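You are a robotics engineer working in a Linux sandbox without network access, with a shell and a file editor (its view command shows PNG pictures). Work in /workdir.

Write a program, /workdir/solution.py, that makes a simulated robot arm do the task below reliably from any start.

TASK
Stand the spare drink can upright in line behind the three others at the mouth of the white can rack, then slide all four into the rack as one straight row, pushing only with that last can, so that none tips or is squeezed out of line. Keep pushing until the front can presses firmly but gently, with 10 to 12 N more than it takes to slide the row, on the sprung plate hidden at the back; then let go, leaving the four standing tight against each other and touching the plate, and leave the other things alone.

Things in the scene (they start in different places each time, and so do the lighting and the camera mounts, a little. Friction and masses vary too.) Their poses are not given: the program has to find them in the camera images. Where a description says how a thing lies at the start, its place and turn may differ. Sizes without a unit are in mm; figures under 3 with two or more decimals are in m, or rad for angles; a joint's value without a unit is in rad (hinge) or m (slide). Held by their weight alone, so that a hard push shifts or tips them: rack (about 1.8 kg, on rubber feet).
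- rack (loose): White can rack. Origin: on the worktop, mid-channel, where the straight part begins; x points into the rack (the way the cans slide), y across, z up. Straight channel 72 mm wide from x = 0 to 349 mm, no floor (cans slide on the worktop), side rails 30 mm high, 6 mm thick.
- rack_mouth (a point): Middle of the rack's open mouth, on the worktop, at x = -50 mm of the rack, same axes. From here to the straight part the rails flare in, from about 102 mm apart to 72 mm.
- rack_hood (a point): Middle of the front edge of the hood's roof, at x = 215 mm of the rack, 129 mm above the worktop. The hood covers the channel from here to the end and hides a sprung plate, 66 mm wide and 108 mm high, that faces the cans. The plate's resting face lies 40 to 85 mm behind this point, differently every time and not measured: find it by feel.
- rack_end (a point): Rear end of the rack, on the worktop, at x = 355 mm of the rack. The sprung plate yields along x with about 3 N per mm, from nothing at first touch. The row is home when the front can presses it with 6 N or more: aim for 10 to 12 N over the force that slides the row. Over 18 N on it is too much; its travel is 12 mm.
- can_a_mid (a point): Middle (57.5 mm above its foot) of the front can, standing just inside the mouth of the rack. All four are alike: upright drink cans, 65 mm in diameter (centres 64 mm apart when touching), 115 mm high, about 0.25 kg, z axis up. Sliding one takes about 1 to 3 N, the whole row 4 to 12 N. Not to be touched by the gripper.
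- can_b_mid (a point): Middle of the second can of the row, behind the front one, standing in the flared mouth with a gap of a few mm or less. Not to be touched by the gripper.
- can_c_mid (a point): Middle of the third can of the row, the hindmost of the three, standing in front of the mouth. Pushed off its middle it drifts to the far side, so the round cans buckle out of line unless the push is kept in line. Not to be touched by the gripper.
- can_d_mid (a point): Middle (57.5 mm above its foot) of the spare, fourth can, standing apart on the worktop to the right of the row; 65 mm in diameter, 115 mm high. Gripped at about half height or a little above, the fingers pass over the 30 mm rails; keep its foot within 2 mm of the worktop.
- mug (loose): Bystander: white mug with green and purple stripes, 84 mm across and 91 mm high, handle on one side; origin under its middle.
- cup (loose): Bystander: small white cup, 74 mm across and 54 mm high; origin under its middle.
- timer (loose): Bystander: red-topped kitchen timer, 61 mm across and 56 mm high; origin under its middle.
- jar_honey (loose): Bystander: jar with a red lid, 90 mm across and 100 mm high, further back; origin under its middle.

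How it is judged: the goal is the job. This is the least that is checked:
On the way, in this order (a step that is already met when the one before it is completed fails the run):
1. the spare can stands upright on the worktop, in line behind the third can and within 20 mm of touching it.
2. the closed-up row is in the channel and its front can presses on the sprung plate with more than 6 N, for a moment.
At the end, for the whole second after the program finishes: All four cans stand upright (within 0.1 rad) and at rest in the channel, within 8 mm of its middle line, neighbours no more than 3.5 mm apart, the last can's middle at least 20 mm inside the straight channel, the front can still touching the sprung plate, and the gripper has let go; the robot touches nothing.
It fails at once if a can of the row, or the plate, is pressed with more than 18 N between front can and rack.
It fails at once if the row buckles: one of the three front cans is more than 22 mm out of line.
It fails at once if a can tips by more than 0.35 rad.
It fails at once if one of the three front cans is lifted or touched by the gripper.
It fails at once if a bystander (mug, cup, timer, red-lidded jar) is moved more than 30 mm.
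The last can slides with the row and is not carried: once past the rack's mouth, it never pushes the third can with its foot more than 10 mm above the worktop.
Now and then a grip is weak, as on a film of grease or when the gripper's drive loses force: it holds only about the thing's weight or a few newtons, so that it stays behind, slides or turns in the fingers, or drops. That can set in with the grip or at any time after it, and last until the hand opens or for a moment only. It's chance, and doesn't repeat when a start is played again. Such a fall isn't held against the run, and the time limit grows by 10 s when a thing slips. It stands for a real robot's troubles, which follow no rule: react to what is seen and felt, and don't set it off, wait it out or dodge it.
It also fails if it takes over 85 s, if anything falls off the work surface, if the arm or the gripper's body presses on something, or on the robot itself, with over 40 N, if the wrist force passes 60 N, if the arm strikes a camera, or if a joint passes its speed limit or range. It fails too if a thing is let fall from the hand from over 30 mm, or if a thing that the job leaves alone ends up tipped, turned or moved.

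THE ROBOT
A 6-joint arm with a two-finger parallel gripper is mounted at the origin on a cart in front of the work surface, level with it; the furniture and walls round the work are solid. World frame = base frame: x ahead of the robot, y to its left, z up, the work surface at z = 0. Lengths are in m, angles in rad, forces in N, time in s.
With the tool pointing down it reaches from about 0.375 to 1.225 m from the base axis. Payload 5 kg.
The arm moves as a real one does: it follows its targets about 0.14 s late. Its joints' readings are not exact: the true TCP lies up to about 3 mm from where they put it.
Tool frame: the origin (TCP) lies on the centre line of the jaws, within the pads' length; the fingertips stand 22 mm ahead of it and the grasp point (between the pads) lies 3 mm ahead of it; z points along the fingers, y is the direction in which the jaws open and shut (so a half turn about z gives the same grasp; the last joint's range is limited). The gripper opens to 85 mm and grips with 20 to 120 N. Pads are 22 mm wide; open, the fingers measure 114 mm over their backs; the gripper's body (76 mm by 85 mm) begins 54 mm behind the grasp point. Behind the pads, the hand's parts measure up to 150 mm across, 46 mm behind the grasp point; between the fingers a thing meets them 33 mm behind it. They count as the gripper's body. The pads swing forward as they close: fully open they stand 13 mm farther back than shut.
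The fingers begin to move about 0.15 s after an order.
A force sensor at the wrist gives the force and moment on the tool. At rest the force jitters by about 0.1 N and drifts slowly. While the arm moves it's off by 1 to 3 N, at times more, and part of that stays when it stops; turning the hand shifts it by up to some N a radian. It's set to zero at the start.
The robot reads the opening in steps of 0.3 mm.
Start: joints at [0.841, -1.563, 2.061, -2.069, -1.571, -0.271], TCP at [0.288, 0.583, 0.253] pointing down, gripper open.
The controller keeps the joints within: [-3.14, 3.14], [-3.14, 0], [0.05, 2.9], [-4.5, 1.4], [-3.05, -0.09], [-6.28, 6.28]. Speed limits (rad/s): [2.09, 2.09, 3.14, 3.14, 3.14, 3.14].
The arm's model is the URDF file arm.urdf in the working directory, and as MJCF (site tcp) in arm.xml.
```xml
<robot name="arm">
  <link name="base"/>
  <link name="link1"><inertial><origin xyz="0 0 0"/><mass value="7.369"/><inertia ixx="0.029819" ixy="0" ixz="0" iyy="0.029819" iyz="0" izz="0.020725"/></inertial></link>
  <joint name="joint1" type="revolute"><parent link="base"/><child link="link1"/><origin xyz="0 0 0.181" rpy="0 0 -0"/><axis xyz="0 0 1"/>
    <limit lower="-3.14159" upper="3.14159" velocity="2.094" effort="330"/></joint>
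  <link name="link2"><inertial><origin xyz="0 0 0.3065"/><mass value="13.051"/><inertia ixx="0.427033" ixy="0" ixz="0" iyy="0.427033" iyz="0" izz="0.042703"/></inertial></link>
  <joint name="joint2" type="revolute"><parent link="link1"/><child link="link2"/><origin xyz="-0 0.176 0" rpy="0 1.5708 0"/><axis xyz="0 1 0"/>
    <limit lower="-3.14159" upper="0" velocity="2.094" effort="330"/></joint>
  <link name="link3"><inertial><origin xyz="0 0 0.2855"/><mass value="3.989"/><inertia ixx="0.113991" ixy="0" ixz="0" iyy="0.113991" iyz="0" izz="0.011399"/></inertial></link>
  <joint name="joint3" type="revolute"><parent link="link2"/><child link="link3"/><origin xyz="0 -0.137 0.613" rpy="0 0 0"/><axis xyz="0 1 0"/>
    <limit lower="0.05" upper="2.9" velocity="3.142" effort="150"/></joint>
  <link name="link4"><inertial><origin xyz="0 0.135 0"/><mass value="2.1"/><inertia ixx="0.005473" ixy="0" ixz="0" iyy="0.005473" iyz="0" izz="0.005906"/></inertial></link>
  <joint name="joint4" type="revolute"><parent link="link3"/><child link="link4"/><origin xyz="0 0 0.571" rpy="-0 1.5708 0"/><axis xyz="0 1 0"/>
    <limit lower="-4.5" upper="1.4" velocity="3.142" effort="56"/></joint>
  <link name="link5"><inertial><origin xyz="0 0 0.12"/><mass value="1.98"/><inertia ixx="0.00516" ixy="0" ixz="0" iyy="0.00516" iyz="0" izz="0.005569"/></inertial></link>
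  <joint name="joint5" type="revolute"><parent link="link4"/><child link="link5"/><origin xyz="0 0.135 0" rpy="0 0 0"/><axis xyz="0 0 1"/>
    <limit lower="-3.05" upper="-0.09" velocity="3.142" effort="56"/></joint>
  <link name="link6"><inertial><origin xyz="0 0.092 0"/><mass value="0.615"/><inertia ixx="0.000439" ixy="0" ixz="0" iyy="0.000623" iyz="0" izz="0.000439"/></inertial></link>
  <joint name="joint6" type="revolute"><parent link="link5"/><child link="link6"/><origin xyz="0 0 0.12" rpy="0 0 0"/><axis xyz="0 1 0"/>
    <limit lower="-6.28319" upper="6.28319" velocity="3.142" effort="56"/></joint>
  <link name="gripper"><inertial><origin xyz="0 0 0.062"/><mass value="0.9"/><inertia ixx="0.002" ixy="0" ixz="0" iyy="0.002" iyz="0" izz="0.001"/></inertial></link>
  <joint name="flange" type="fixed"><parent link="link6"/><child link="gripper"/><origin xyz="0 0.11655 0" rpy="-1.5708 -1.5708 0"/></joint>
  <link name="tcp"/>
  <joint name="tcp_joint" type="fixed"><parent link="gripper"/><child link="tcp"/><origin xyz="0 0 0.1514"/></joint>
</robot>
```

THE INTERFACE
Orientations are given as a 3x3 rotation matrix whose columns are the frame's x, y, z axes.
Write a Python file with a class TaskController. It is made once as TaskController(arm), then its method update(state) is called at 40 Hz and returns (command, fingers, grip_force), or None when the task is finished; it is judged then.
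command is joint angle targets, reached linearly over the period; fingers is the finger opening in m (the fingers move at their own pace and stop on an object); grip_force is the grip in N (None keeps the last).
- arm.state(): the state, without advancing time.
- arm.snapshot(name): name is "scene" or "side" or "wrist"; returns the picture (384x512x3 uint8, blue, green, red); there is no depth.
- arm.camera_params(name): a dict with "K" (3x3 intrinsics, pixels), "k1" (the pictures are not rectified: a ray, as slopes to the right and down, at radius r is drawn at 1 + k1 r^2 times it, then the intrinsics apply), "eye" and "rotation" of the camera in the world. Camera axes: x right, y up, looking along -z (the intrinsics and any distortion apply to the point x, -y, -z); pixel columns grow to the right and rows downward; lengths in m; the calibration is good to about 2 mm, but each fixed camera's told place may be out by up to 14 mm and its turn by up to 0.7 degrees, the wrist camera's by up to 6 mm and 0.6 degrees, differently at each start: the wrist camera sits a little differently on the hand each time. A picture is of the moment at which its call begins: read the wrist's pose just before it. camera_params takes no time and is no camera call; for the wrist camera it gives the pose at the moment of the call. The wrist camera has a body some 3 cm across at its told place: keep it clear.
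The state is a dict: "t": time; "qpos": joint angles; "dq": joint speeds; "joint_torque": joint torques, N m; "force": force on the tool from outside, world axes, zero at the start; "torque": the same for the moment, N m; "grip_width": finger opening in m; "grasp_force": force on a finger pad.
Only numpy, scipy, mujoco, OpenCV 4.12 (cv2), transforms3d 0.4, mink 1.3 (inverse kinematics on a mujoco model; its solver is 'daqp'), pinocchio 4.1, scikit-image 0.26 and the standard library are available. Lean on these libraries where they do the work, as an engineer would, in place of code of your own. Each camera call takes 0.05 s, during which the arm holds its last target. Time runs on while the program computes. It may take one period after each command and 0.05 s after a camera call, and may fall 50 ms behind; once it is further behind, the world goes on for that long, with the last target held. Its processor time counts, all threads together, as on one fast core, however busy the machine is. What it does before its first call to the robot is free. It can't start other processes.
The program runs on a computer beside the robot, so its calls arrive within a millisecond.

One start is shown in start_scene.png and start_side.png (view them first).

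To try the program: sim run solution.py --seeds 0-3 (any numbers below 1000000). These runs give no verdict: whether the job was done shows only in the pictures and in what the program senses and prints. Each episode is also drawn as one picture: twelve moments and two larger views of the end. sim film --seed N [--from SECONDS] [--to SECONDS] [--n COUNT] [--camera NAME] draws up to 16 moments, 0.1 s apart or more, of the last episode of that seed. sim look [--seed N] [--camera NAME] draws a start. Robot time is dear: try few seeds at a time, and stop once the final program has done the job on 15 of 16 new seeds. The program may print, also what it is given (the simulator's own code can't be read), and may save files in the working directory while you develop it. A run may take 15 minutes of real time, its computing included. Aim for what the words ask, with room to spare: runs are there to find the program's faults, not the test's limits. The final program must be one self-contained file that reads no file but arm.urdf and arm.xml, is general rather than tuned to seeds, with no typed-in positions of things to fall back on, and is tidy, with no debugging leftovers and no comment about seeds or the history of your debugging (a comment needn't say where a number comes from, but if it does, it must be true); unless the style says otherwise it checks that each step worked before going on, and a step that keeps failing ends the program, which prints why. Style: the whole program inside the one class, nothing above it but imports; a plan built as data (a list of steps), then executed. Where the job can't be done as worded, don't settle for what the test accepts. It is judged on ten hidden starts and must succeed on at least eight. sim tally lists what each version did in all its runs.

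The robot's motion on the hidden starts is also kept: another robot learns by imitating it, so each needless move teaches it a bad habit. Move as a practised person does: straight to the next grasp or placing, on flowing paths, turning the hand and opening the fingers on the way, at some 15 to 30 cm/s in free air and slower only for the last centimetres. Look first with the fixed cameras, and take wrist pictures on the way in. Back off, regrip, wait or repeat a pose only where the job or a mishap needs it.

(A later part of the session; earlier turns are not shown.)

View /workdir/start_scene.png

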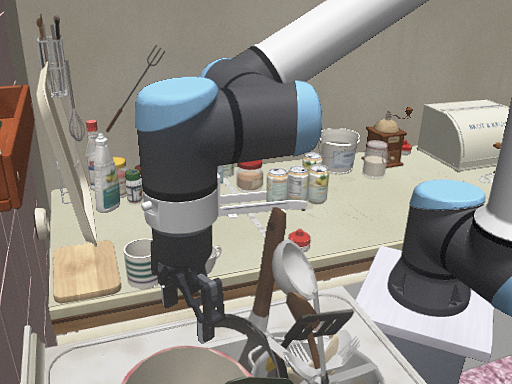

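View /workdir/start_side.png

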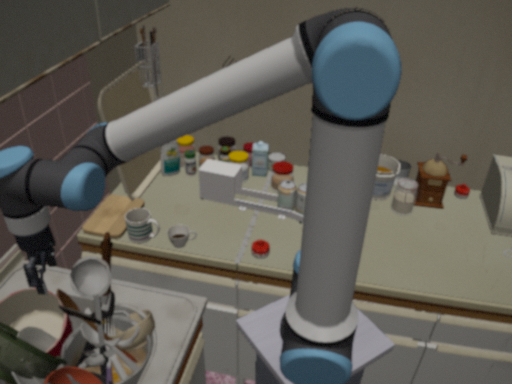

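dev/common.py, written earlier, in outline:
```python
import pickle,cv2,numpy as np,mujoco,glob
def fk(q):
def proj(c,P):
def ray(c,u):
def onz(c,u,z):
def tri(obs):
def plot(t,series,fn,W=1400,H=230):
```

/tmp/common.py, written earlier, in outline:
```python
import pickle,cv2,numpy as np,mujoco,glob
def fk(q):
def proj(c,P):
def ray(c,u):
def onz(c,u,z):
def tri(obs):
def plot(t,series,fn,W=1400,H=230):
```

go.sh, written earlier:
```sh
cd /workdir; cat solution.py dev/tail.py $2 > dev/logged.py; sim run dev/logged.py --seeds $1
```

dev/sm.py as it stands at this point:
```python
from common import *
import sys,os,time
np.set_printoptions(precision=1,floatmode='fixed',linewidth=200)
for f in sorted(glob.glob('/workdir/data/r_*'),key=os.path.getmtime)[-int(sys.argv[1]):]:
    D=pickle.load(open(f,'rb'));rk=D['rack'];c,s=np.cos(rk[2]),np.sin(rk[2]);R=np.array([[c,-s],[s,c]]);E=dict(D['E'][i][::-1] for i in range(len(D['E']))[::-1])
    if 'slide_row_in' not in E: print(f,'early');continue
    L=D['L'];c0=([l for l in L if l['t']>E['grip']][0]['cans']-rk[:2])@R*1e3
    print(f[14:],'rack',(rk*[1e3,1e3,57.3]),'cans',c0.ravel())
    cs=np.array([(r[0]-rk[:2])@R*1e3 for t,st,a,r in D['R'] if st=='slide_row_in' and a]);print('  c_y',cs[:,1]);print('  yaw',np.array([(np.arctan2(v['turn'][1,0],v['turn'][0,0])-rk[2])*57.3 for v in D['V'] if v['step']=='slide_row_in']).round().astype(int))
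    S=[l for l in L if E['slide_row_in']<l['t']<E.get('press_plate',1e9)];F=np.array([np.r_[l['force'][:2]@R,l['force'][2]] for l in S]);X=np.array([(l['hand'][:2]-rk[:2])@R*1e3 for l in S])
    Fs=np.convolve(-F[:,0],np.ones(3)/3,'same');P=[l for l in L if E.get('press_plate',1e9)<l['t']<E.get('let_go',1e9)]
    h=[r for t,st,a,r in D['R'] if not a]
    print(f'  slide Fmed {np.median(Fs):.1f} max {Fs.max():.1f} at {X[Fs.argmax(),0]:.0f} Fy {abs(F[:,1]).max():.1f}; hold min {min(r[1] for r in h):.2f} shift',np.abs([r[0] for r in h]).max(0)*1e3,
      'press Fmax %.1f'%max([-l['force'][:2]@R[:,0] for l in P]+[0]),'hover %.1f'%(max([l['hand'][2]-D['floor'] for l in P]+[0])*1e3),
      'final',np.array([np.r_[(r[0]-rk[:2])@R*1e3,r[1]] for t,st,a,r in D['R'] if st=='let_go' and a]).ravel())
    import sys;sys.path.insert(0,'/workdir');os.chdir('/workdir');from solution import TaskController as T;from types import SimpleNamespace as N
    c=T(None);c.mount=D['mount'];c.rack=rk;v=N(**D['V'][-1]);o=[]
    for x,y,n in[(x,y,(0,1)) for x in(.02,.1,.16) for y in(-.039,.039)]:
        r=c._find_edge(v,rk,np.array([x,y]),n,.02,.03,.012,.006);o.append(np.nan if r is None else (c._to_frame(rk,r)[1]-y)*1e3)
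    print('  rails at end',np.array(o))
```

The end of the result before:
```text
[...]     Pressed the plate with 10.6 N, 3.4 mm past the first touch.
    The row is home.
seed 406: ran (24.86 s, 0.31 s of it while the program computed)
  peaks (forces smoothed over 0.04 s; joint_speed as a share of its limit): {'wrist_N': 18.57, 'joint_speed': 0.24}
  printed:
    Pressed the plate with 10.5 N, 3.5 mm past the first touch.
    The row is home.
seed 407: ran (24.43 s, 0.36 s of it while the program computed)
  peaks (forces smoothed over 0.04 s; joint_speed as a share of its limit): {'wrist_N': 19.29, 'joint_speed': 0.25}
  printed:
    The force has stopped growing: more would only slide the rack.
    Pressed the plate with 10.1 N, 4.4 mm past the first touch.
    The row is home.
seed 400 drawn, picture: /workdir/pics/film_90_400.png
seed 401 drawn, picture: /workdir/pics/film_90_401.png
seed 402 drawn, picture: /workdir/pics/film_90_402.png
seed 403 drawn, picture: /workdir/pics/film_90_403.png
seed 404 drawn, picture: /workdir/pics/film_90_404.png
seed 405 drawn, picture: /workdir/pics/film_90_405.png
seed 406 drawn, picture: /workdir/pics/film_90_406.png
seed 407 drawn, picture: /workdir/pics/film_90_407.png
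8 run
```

```bash
cd /workdir && sim film --seed 405 --from 7.8 --to 13.8 --n 16 --camera wrist
```

View /workdir/pics/film_90_405.png

```text
picture: /workdir/pics/part_2_405.png
```

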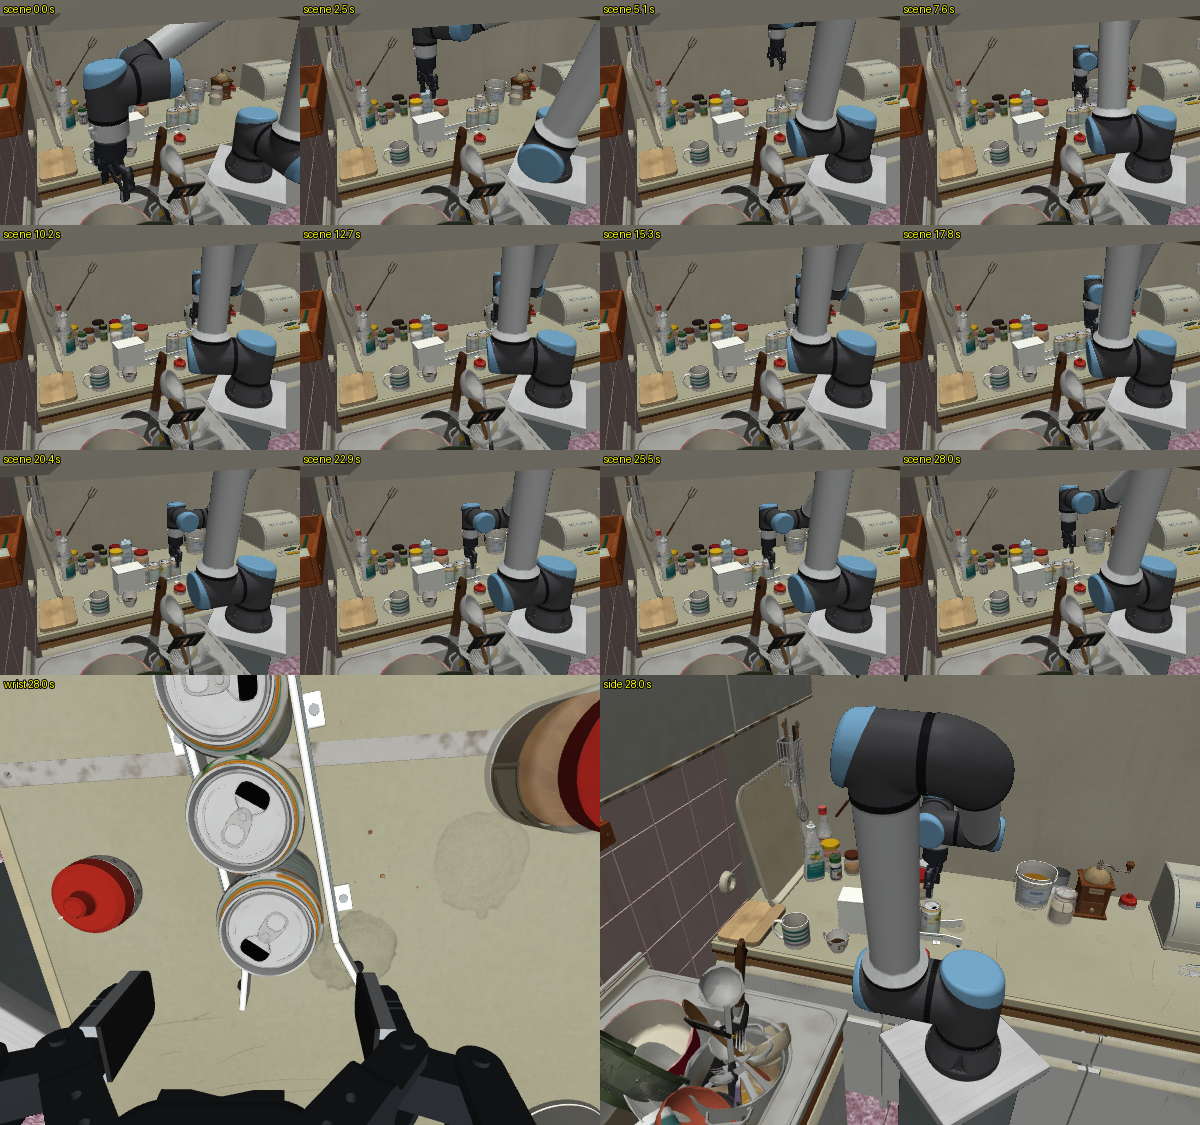

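View /workdir/pics/part_2_405.png

```bash
cd /workdir && sim run solution.py --seeds 408-415
```

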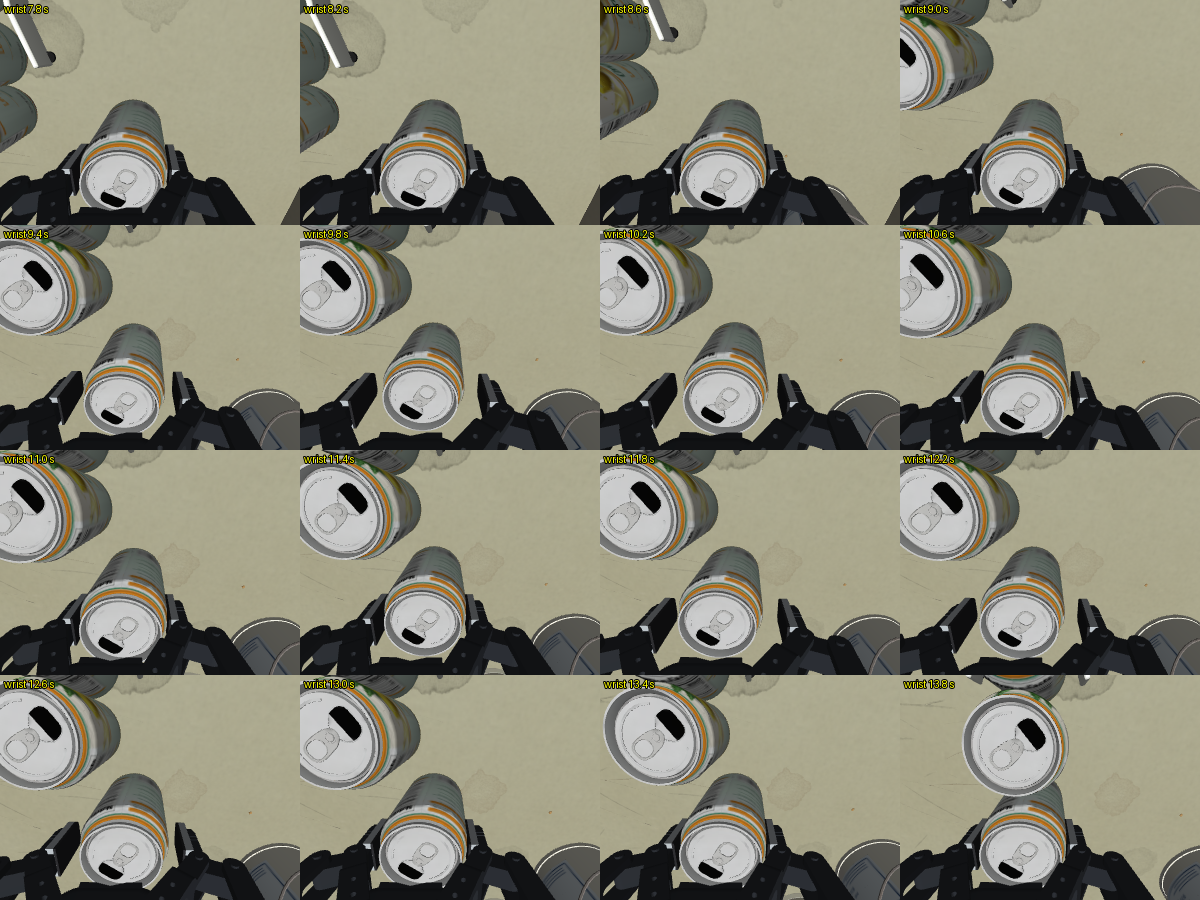

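```text
seed 408: ran (25.24 s, 0.37 s of it while the program computed)
  peaks (forces smoothed over 0.04 s; joint_speed as a share of its limit): {'wrist_N': 18.58, 'joint_speed': 0.23}
  printed:
    Pressed the plate with 10.5 N, 3.2 mm past the first touch.
    The row is home.
seed 409: ran (24.32 s, 0.29 s of it while the program computed)
  peaks (forces smoothed over 0.04 s; joint_speed as a share of its limit): {'wrist_N': 16.27, 'joint_speed': 0.25}
  printed:
    Pressed the plate with 10.6 N, 3.8 mm past the first touch.
    The row is home.
seed 410: ran (24.98 s, 0.36 s of it while the program computed)
  peaks (forces smoothed over 0.04 s; joint_speed as a share of its limit): {'wrist_N': 17.96, 'joint_speed': 0.27}
  printed:
    Pressed the plate with 10.5 N, 3.2 mm past the first touch.
    The row is home.
seed 411: ran (24.47 s, 0.3 s of it while the program computed)
  peaks (forces smoothed over 0.04 s; joint_speed as a share of its limit): {'wrist_N': 19.8, 'joint_speed': 0.24}
  printed:
    Pressed the plate with 10.7 N, 3.9 mm past the first touch.
    The row is home.
seed 412: ran (26.2 s, 0.3 s of it while the program computed)
  peaks (forces smoothed over 0.04 s; joint_speed as a share of its limit): {'wrist_N': 18.69, 'joint_speed': 0.23}
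  printed:
    The force has stopped growing: more would only slide the rack.
    Pressed the plate with 9.6 N, 4.3 mm past the first touch.
    The row is home.
seed 413: ran (25.22 s, 0.35 s of it while the program computed)
  peaks (forces smoothed over 0.04 s; joint_speed as a share of its limit): {'wrist_N': 19.14, 'joint_speed': 0.26}
  printed:
    The force has stopped growing: more would only slide the rack.
    Pressed the plate with 9.9 N, 4.3 mm past the first touch.
    The row is home.
seed 414: ran (24.71 s, 0.36 s of it while the program computed)
  peaks (forces smoothed over 0.04 s; joint_speed as a share of its limit): {'wrist_N': 17.93, 'joint_speed': 0.25}
  printed:
    Pressed the plate with 10.6 N, 3.1 mm past the first touch.
    The row is home.
seed 415: ran (22.96 s, 0.41 s of it while the program computed)
  peaks (forces smoothed over 0.04 s; joint_speed as a share of its limit): {'wrist_N': 24.33, 'joint_speed': 0.22}
  printed:
    Pressed the plate with 10.7 N, 3.3 mm past the first touch.
    The row is home.
seed 408 drawn, picture: /workdir/pics/film_98_408.png
seed 409 drawn, picture: /workdir/pics/film_98_409.png
seed 410 drawn, picture: /workdir/pics/film_98_410.png
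seed 411 drawn, picture: /workdir/pics/film_98_411.png
seed 412 drawn, picture: /workdir/pics/film_98_412.png
seed 413 drawn, picture: /workdir/pics/film_98_413.png
seed 414 drawn, picture: /workdir/pics/film_98_414.png
seed 415 drawn, picture: /workdir/pics/film_98_415.png
8 run
```

```bash
cd /workdir && python - <<'E'
import cv2,glob,numpy as np
o=[]
for s in range(400,416):
    im=cv2.imread(glob.glob(f'pics/film_9[08]_{s}.png')[0])[675:]
    t=np.hstack([cv2.resize(im[:,100:500],(240,270)),cv2.resize(im[130:330,700:1020],(320,200)).repeat(1,0)[:270] if 0 else cv2.resize(im[110:340,770:1000],(240,270))])
    cv2.putText(t,str(s),(4,262),0,.7,(0,255,255),2);o.append(t)
cv2.imwrite('pics/ends.png',np.vstack([np.hstack(o[i:i+4]) for i in range(0,16,4)]))
E
bash dev/go.sh 412; cd dev; cat > q3.py <<'E'
from common import *
import os
f=sorted(glob.glob('/workdir/data/r_*'),key=os.path.getmtime)[-1];D=pickle.load(open(f,'rb'));rk=D['rack'];h=np.array([np.cos(rk[2]),np.sin(rk[2])])
E=dict(e[::-1] for e in D['E'])
for l in [l for l in D['L'] if E['ease_off']-2.6<l['t']<E['let_go']+.1][::2]: print(f"{l['t']:.2f} x {(l['hand'][:2]-rk[:2])@h*1e3:.2f} F {-(l['force']-l['zero'])[:2]@h:.2f} Fz {(l['force']-l['zero'])[2]:.2f}")
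E
python q3.py
```

View /workdir/pics/ends.png

```text
seed 412: ran (26.23 s, 0.38 s of it while the program computed)
  peaks (forces smoothed over 0.04 s; joint_speed as a share of its limit): {'wrist_N': 18.96, 'joint_speed': 0.23}
  printed:
    The force has stopped growing: more would only slide the rack.
    Pressed the plate with 9.7 N, 4.3 mm past the first touch.
    The row is home.
    key 60104 [(0.0, 'find_rack_roughly'), (0.2, 'fly_in_and_survey'), (6.0, 'reach_spare'), (8.3, 'grip'), (8.7, 'stand_behind_row'), (11.9, 'slide_row_in'), (17.7, 'press_plate'), (22.6, 'ease_off'), (23.0, 'let_go')]
seed 412 drawn, picture: /workdir/pics/film_99_412.png
1 run
20.04 x 40.94 F 4.99 Fz 0.01
20.09 x 41.51 F 4.99 Fz 0.36
20.14 x 42.11 F 5.33 Fz 0.58
20.19 x 42.72 F 4.92 Fz 0.43
20.24 x 43.32 F 4.71 Fz 0.65
20.29 x 44.56 F 5.10 Fz 0.31
20.39 x 45.14 F 4.91 Fz 0.32
20.44 x 45.71 F 5.07 Fz 0.64
20.49 x 46.31 F 5.32 Fz 0.62
20.54 x 46.92 F 5.38 Fz 0.23
20.59 x 47.52 F 5.01 Fz 0.32
20.64 x 48.76 F 4.90 Fz 0.28
20.74 x 49.34 F 5.44 Fz -0.23
20.79 x 49.91 F 5.44 Fz 0.12
20.84 x 50.51 F 4.83 Fz 0.57
20.89 x 51.12 F 5.24 Fz 0.60
20.94 x 51.72 F 5.38 Fz 0.03
20.99 x 52.96 F 5.53 Fz 0.55
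21.09 x 53.54 F 5.52 Fz 0.46
21.14 x 54.11 F 5.51 Fz 0.29
21.19 x 54.71 F 5.02 Fz 0.47
21.24 x 55.31 F 4.98 Fz 0.30
21.29 x 55.92 F 4.66 Fz 0.81
21.34 x 57.16 F 5.10 Fz 0.52
21.44 x 57.73 F 5.64 Fz 0.46
21.49 x 58.25 F 7.64 Fz 1.50
21.54 x 58.78 F 9.62 Fz 2.47
21.59 x 59.30 F 11.74 Fz 3.23
21.64 x 59.81 F 13.73 Fz 4.25
21.69 x 60.56 F 15.35 Fz 4.98
21.79 x 60.78 F 17.06 Fz 5.50
21.84 x 60.91 F 17.38 Fz 5.63
21.89 x 61.02 F 17.86 Fz 5.80
21.94 x 61.10 F 18.14 Fz 5.78
21.99 x 61.18 F 18.23 Fz 5.83
22.04 x 61.36 F 18.15 Fz 5.36
22.14 x 61.46 F 17.11 Fz 4.50
22.19 x 61.52 F 17.06 Fz 4.34
22.24 x 61.59 F 17.20 Fz 4.24
22.29 x 61.66 F 17.47 Fz 4.37
22.34 x 61.72 F 17.53 Fz 4.43
22.39 x 61.86 F 17.62 Fz 4.62
22.49 x 61.97 F 15.75 Fz 3.54
22.54 x 62.06 F 16.12 Fz 3.67
22.59 x 62.13 F 16.39 Fz 3.63
22.64 x 62.19 F 16.87 Fz 3.75
22.69 x 62.08 F 13.46 Fz 1.90
22.74 x 61.96 F 9.02 Fz -0.63
22.79 x 61.83 F 6.73 Fz -1.85
22.84 x 61.65 F 5.06 Fz -3.35
22.89 x 61.44 F 3.73 Fz -4.14
22.94 x 61.24 F 3.27 Fz -3.84
22.99 x 61.03 F 2.05 Fz -3.49
23.04 x 60.83 F 1.60 Fz -3.29
23.09 x 60.65 F 1.07 Fz -2.75
```

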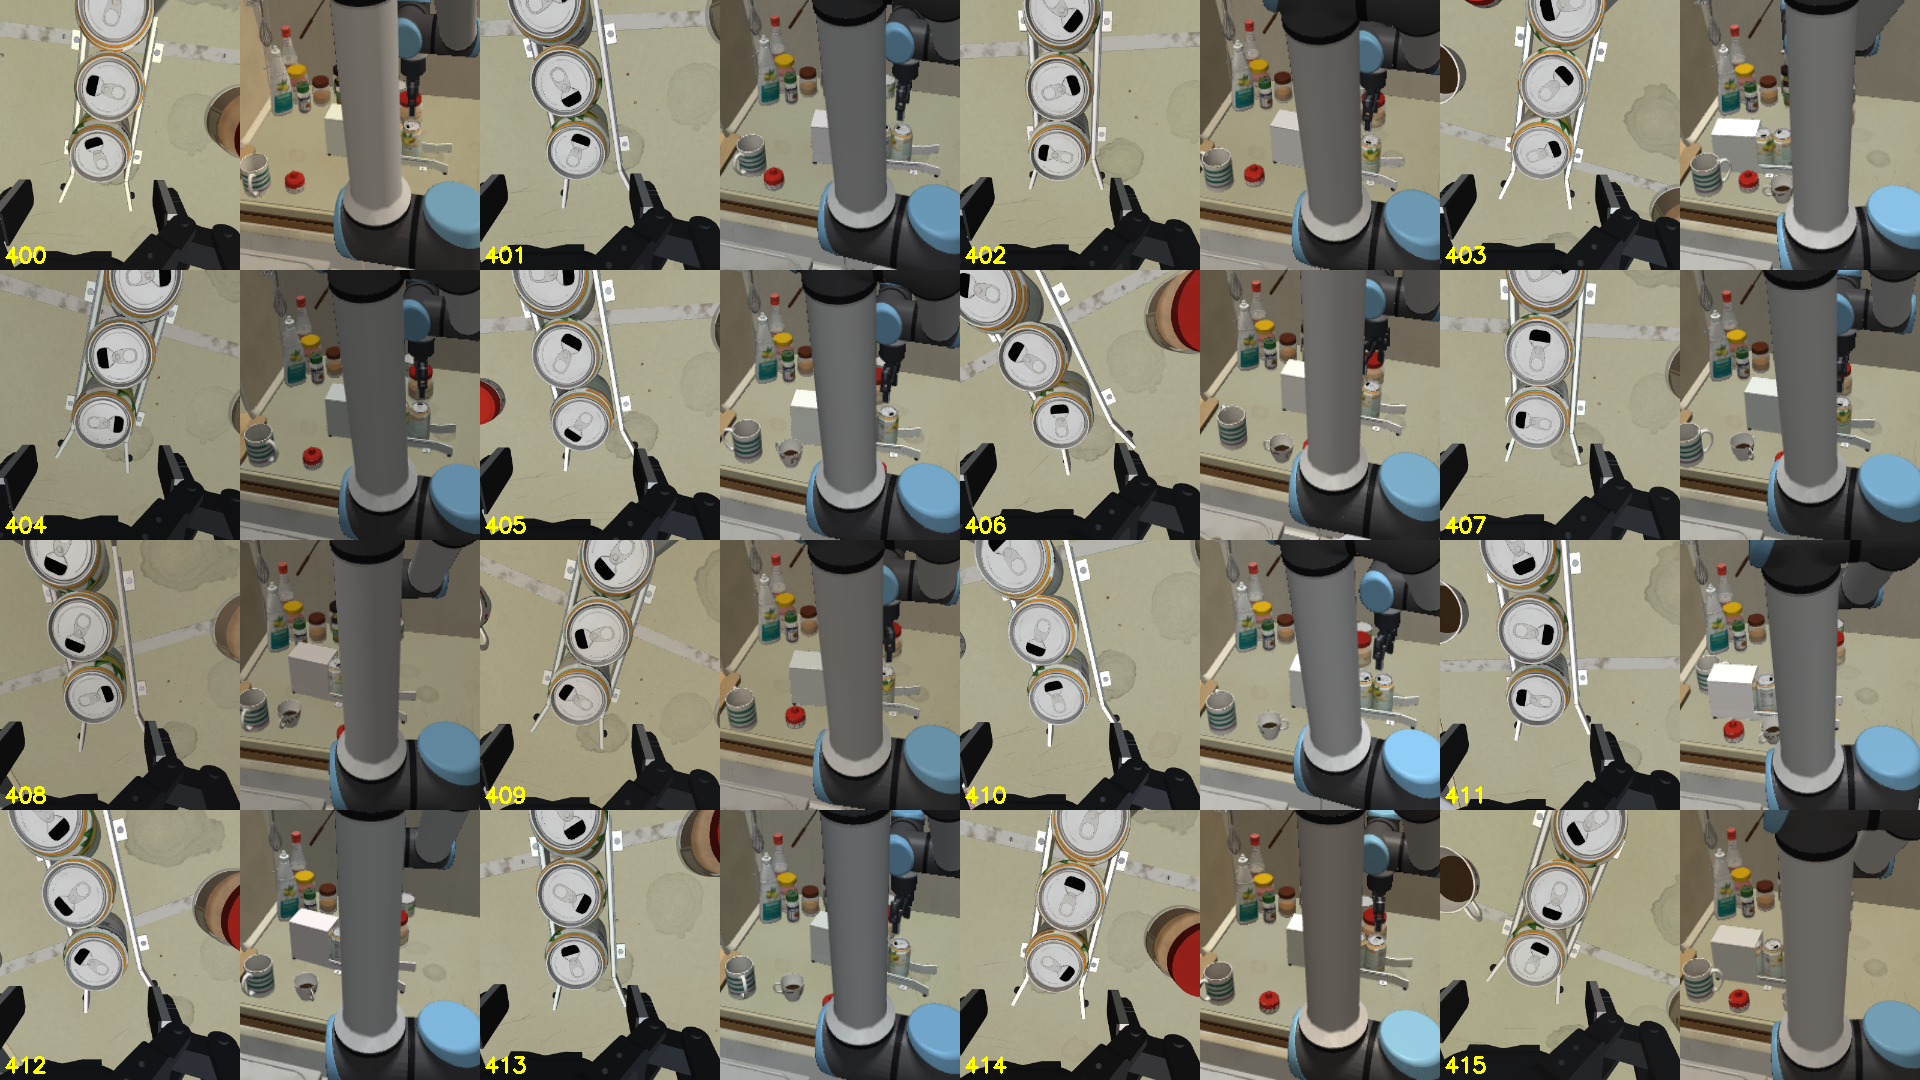

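```bash
cd /workdir && awk 'length>120' solution.py; grep -niE "dbg|debug|seed|pickle|open\(|todo" solution.py; python - <<'E'
import re
s=open('solution.py').read()
for n in re.findall(r'def (\w+)',s)+re.findall(r'\b([A-Z][A-Z_]{2,})\b',s):
    if len(re.findall(r'\b'+n+r'\b',s))<2: print('once:',n)
E
sed -n 110,182p solution.py; sim tally | tail -15
```

```text
207:        yield from self._open()
317:        yield from self._open()
415:    def _open(self):
once: __init__
once: INTER_LINEAR
once: MORPH_BLACKHAT
once: TM_CCORR
once: TM_CCOEFF_NORMED
    # ------------------------------------------------------------------ steps

    def find_rack_roughly(self):
        """Matches the hood's roof and the rails in front of it in the side camera's picture."""
        cell = 0.005
        grid = self._grid((0.62, -0.03), (0.27, 0.37), cell)
        view = self._snapshot("side")
        white = self._whiteness(self._top_view(view, grid, self.ROOF_Z))
        brightness = cv2.blur(white, (11, 11)) ** 2
        blue = self._top_view(view, grid, self.RAIL_Z)[..., 0]
        ridges = np.clip(blue - cv2.GaussianBlur(blue, (0, 0), 2), -0.08, 0.08)

        def match(yaw):
            rails = self._shifted(self._rail_scores(ridges, yaw, cell), -0.165 * self._heading(yaw) / cell)
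            score = brightness * self._roof_scores(white, yaw, cell) * rails
            return score.max(), yaw, grid[self._peak(score)]

        _, yaw, _ = max(map(match, np.arange(-1.5, 1.6, 0.125)))
        best, yaw, roof = max(map(match, yaw + np.array([-0.08, -0.04, 0.0, 0.04, 0.08])))
        self.rack = np.r_[roof - self.ROOF_MIDDLE * self._heading(yaw), yaw]
        yield
        return None if best > 0.005 else "the side camera does not see the rack"

    def fly_in_and_survey(self, height, speed):
        """Passes along the rack until the wrist camera has seen the hood and all four cans."""
        def survey_route():
            return [(self._rack_pose(0.08, -0.02, height), 0.65 * speed),
                    (self._rack_pose(-0.24, -0.19, height - 0.02), 0.55 * speed)]

        over_hood = self._rack_pose(0.29, 0.04, height)
        clear_of_dishes = 0.75 * self.hand + 0.25 * over_hood
        clear_of_dishes[:3] += [*(0.05 * self.hand[:2] / np.linalg.norm(self.hand[:2])), 0.04]
        self.route = [(clear_of_dishes, speed), (over_hood, speed)] + survey_route()

        cell, roofs = 0.003, 0
        grid = self._grid(self._to_world(self.rack, (self.ROOF_MIDDLE, 0)), 0.20, cell)
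        for x in (0.33, 0.25):
            view = yield from self._survey_picture(x)
            white = self._whiteness(self._top_view(view, grid, self.ROOF_Z))
            roofs = roofs + self._roof_scores(white, self.rack[2], cell)
        if roofs.max() < 0.25:
            return "the wrist camera does not see the hood"
        roof = grid[self._peak(roofs)]
        self.rack[:2] = roof - self.ROOF_MIDDLE * self._heading(self.rack[2])
        self.route = survey_route()

        lids = {}  # place: how well its rim matched
        for x in np.arange(0.16, -0.25, -0.05):
            view = yield from self._survey_picture(x)
            yield from self._collect_lids(view, lids)
            if self._sort_cans(lids, roof):
                return None
        return "the wrist camera does not see a row of three cans and a spare"

    def reach_spare(self, speed):
        """Comes down round the spare can, working out exactly where things are on the way."""
        self.route = [(self._over_spare(0.22), speed), (self._over_spare(0.15), 0.6 * speed)]
        for view in self.views:
            yield from self._measure(view, spare_match=self.RIM_CLEAR)
        self.fingertips = self._measure_fingertips()
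        while len(self.route) > 1:
            yield
        view = yield from self._wrist_view()
        self.views.append(view)
        self.cans[3], _ = self._find_rim(view, self.cans[3], 0.025)  # so far a finger may have half hidden it
        yield
        yield from self._measure(view, spare_match=self.RIM_FAINT)
        trouble = self._fit()
        if trouble:
            return trouble
        self.fingers = self.AJAR
        return (yield from self._move([(self._over_spare(0.15), 0.6 * speed), (self._over_spare(self.GRASP_Z), 0.09)]))

versions 1-8: 27 runs
version 9, dev/logged.py: 2 runs, on seeds 2,7; peak wrist force 22 N, highest fall 0 mm, largest shift of a thing to be left alone 0 mm
version 10, dev/logged.py: 1 runs, on seeds 2; peak wrist force 14 N, highest fall 0 mm, largest shift of a thing to be left alone 0 mm
version 11, dev/logged.py: 2 runs, on seeds 2,4; peak wrist force 18 N, highest fall 7 mm, largest shift of a thing to be left alone 0 mm
version 12, dev/logged.py: 8 runs, on seeds 100-107; peak wrist force 23 N, highest fall 0 mm, largest shift of a thing to be left alone 0 mm
version 13, dev/logged.py: 3 runs, on seeds 100,102,107; peak wrist force 18 N, highest fall 0 mm, largest shift of a thing to be left alone 0 mm
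version 14, dev/logged.py: 3 runs, on seeds 100,203-204; peak wrist force 18 N, highest fall 0 mm, largest shift of a thing to be left alone 0 mm
version 15, solution.py: 8 runs, on seeds 200-207; peak wrist force 22 N, highest fall 0 mm, largest shift of a thing to be left alone 0 mm
version 16, dev/cap0.py: 24 runs, on seeds 300-323; peak wrist force 0 N, highest fall 0 mm, largest shift of a thing to be left alone 0 mm
version 17, solution.py: 2 runs, on seeds 203-204; peak wrist force 20 N, highest fall 0 mm, largest shift of a thing to be left alone 0 mm
version 18, dev/logged.py: 1 runs, on seeds 203; peak wrist force 11 N, highest fall 0 mm, largest shift of a thing to be left alone 0 mm
version 19, solution.py as it stands: 17 runs, on seeds 203,400-415; peak wrist force 24 N, highest fall 2 mm, largest shift of a thing to be left alone 0 mm
version 20, dev/logged.py: 1 runs, on seeds 412; peak wrist force 19 N, highest fall 0 mm, largest shift of a thing to be left alone 0 mm
```

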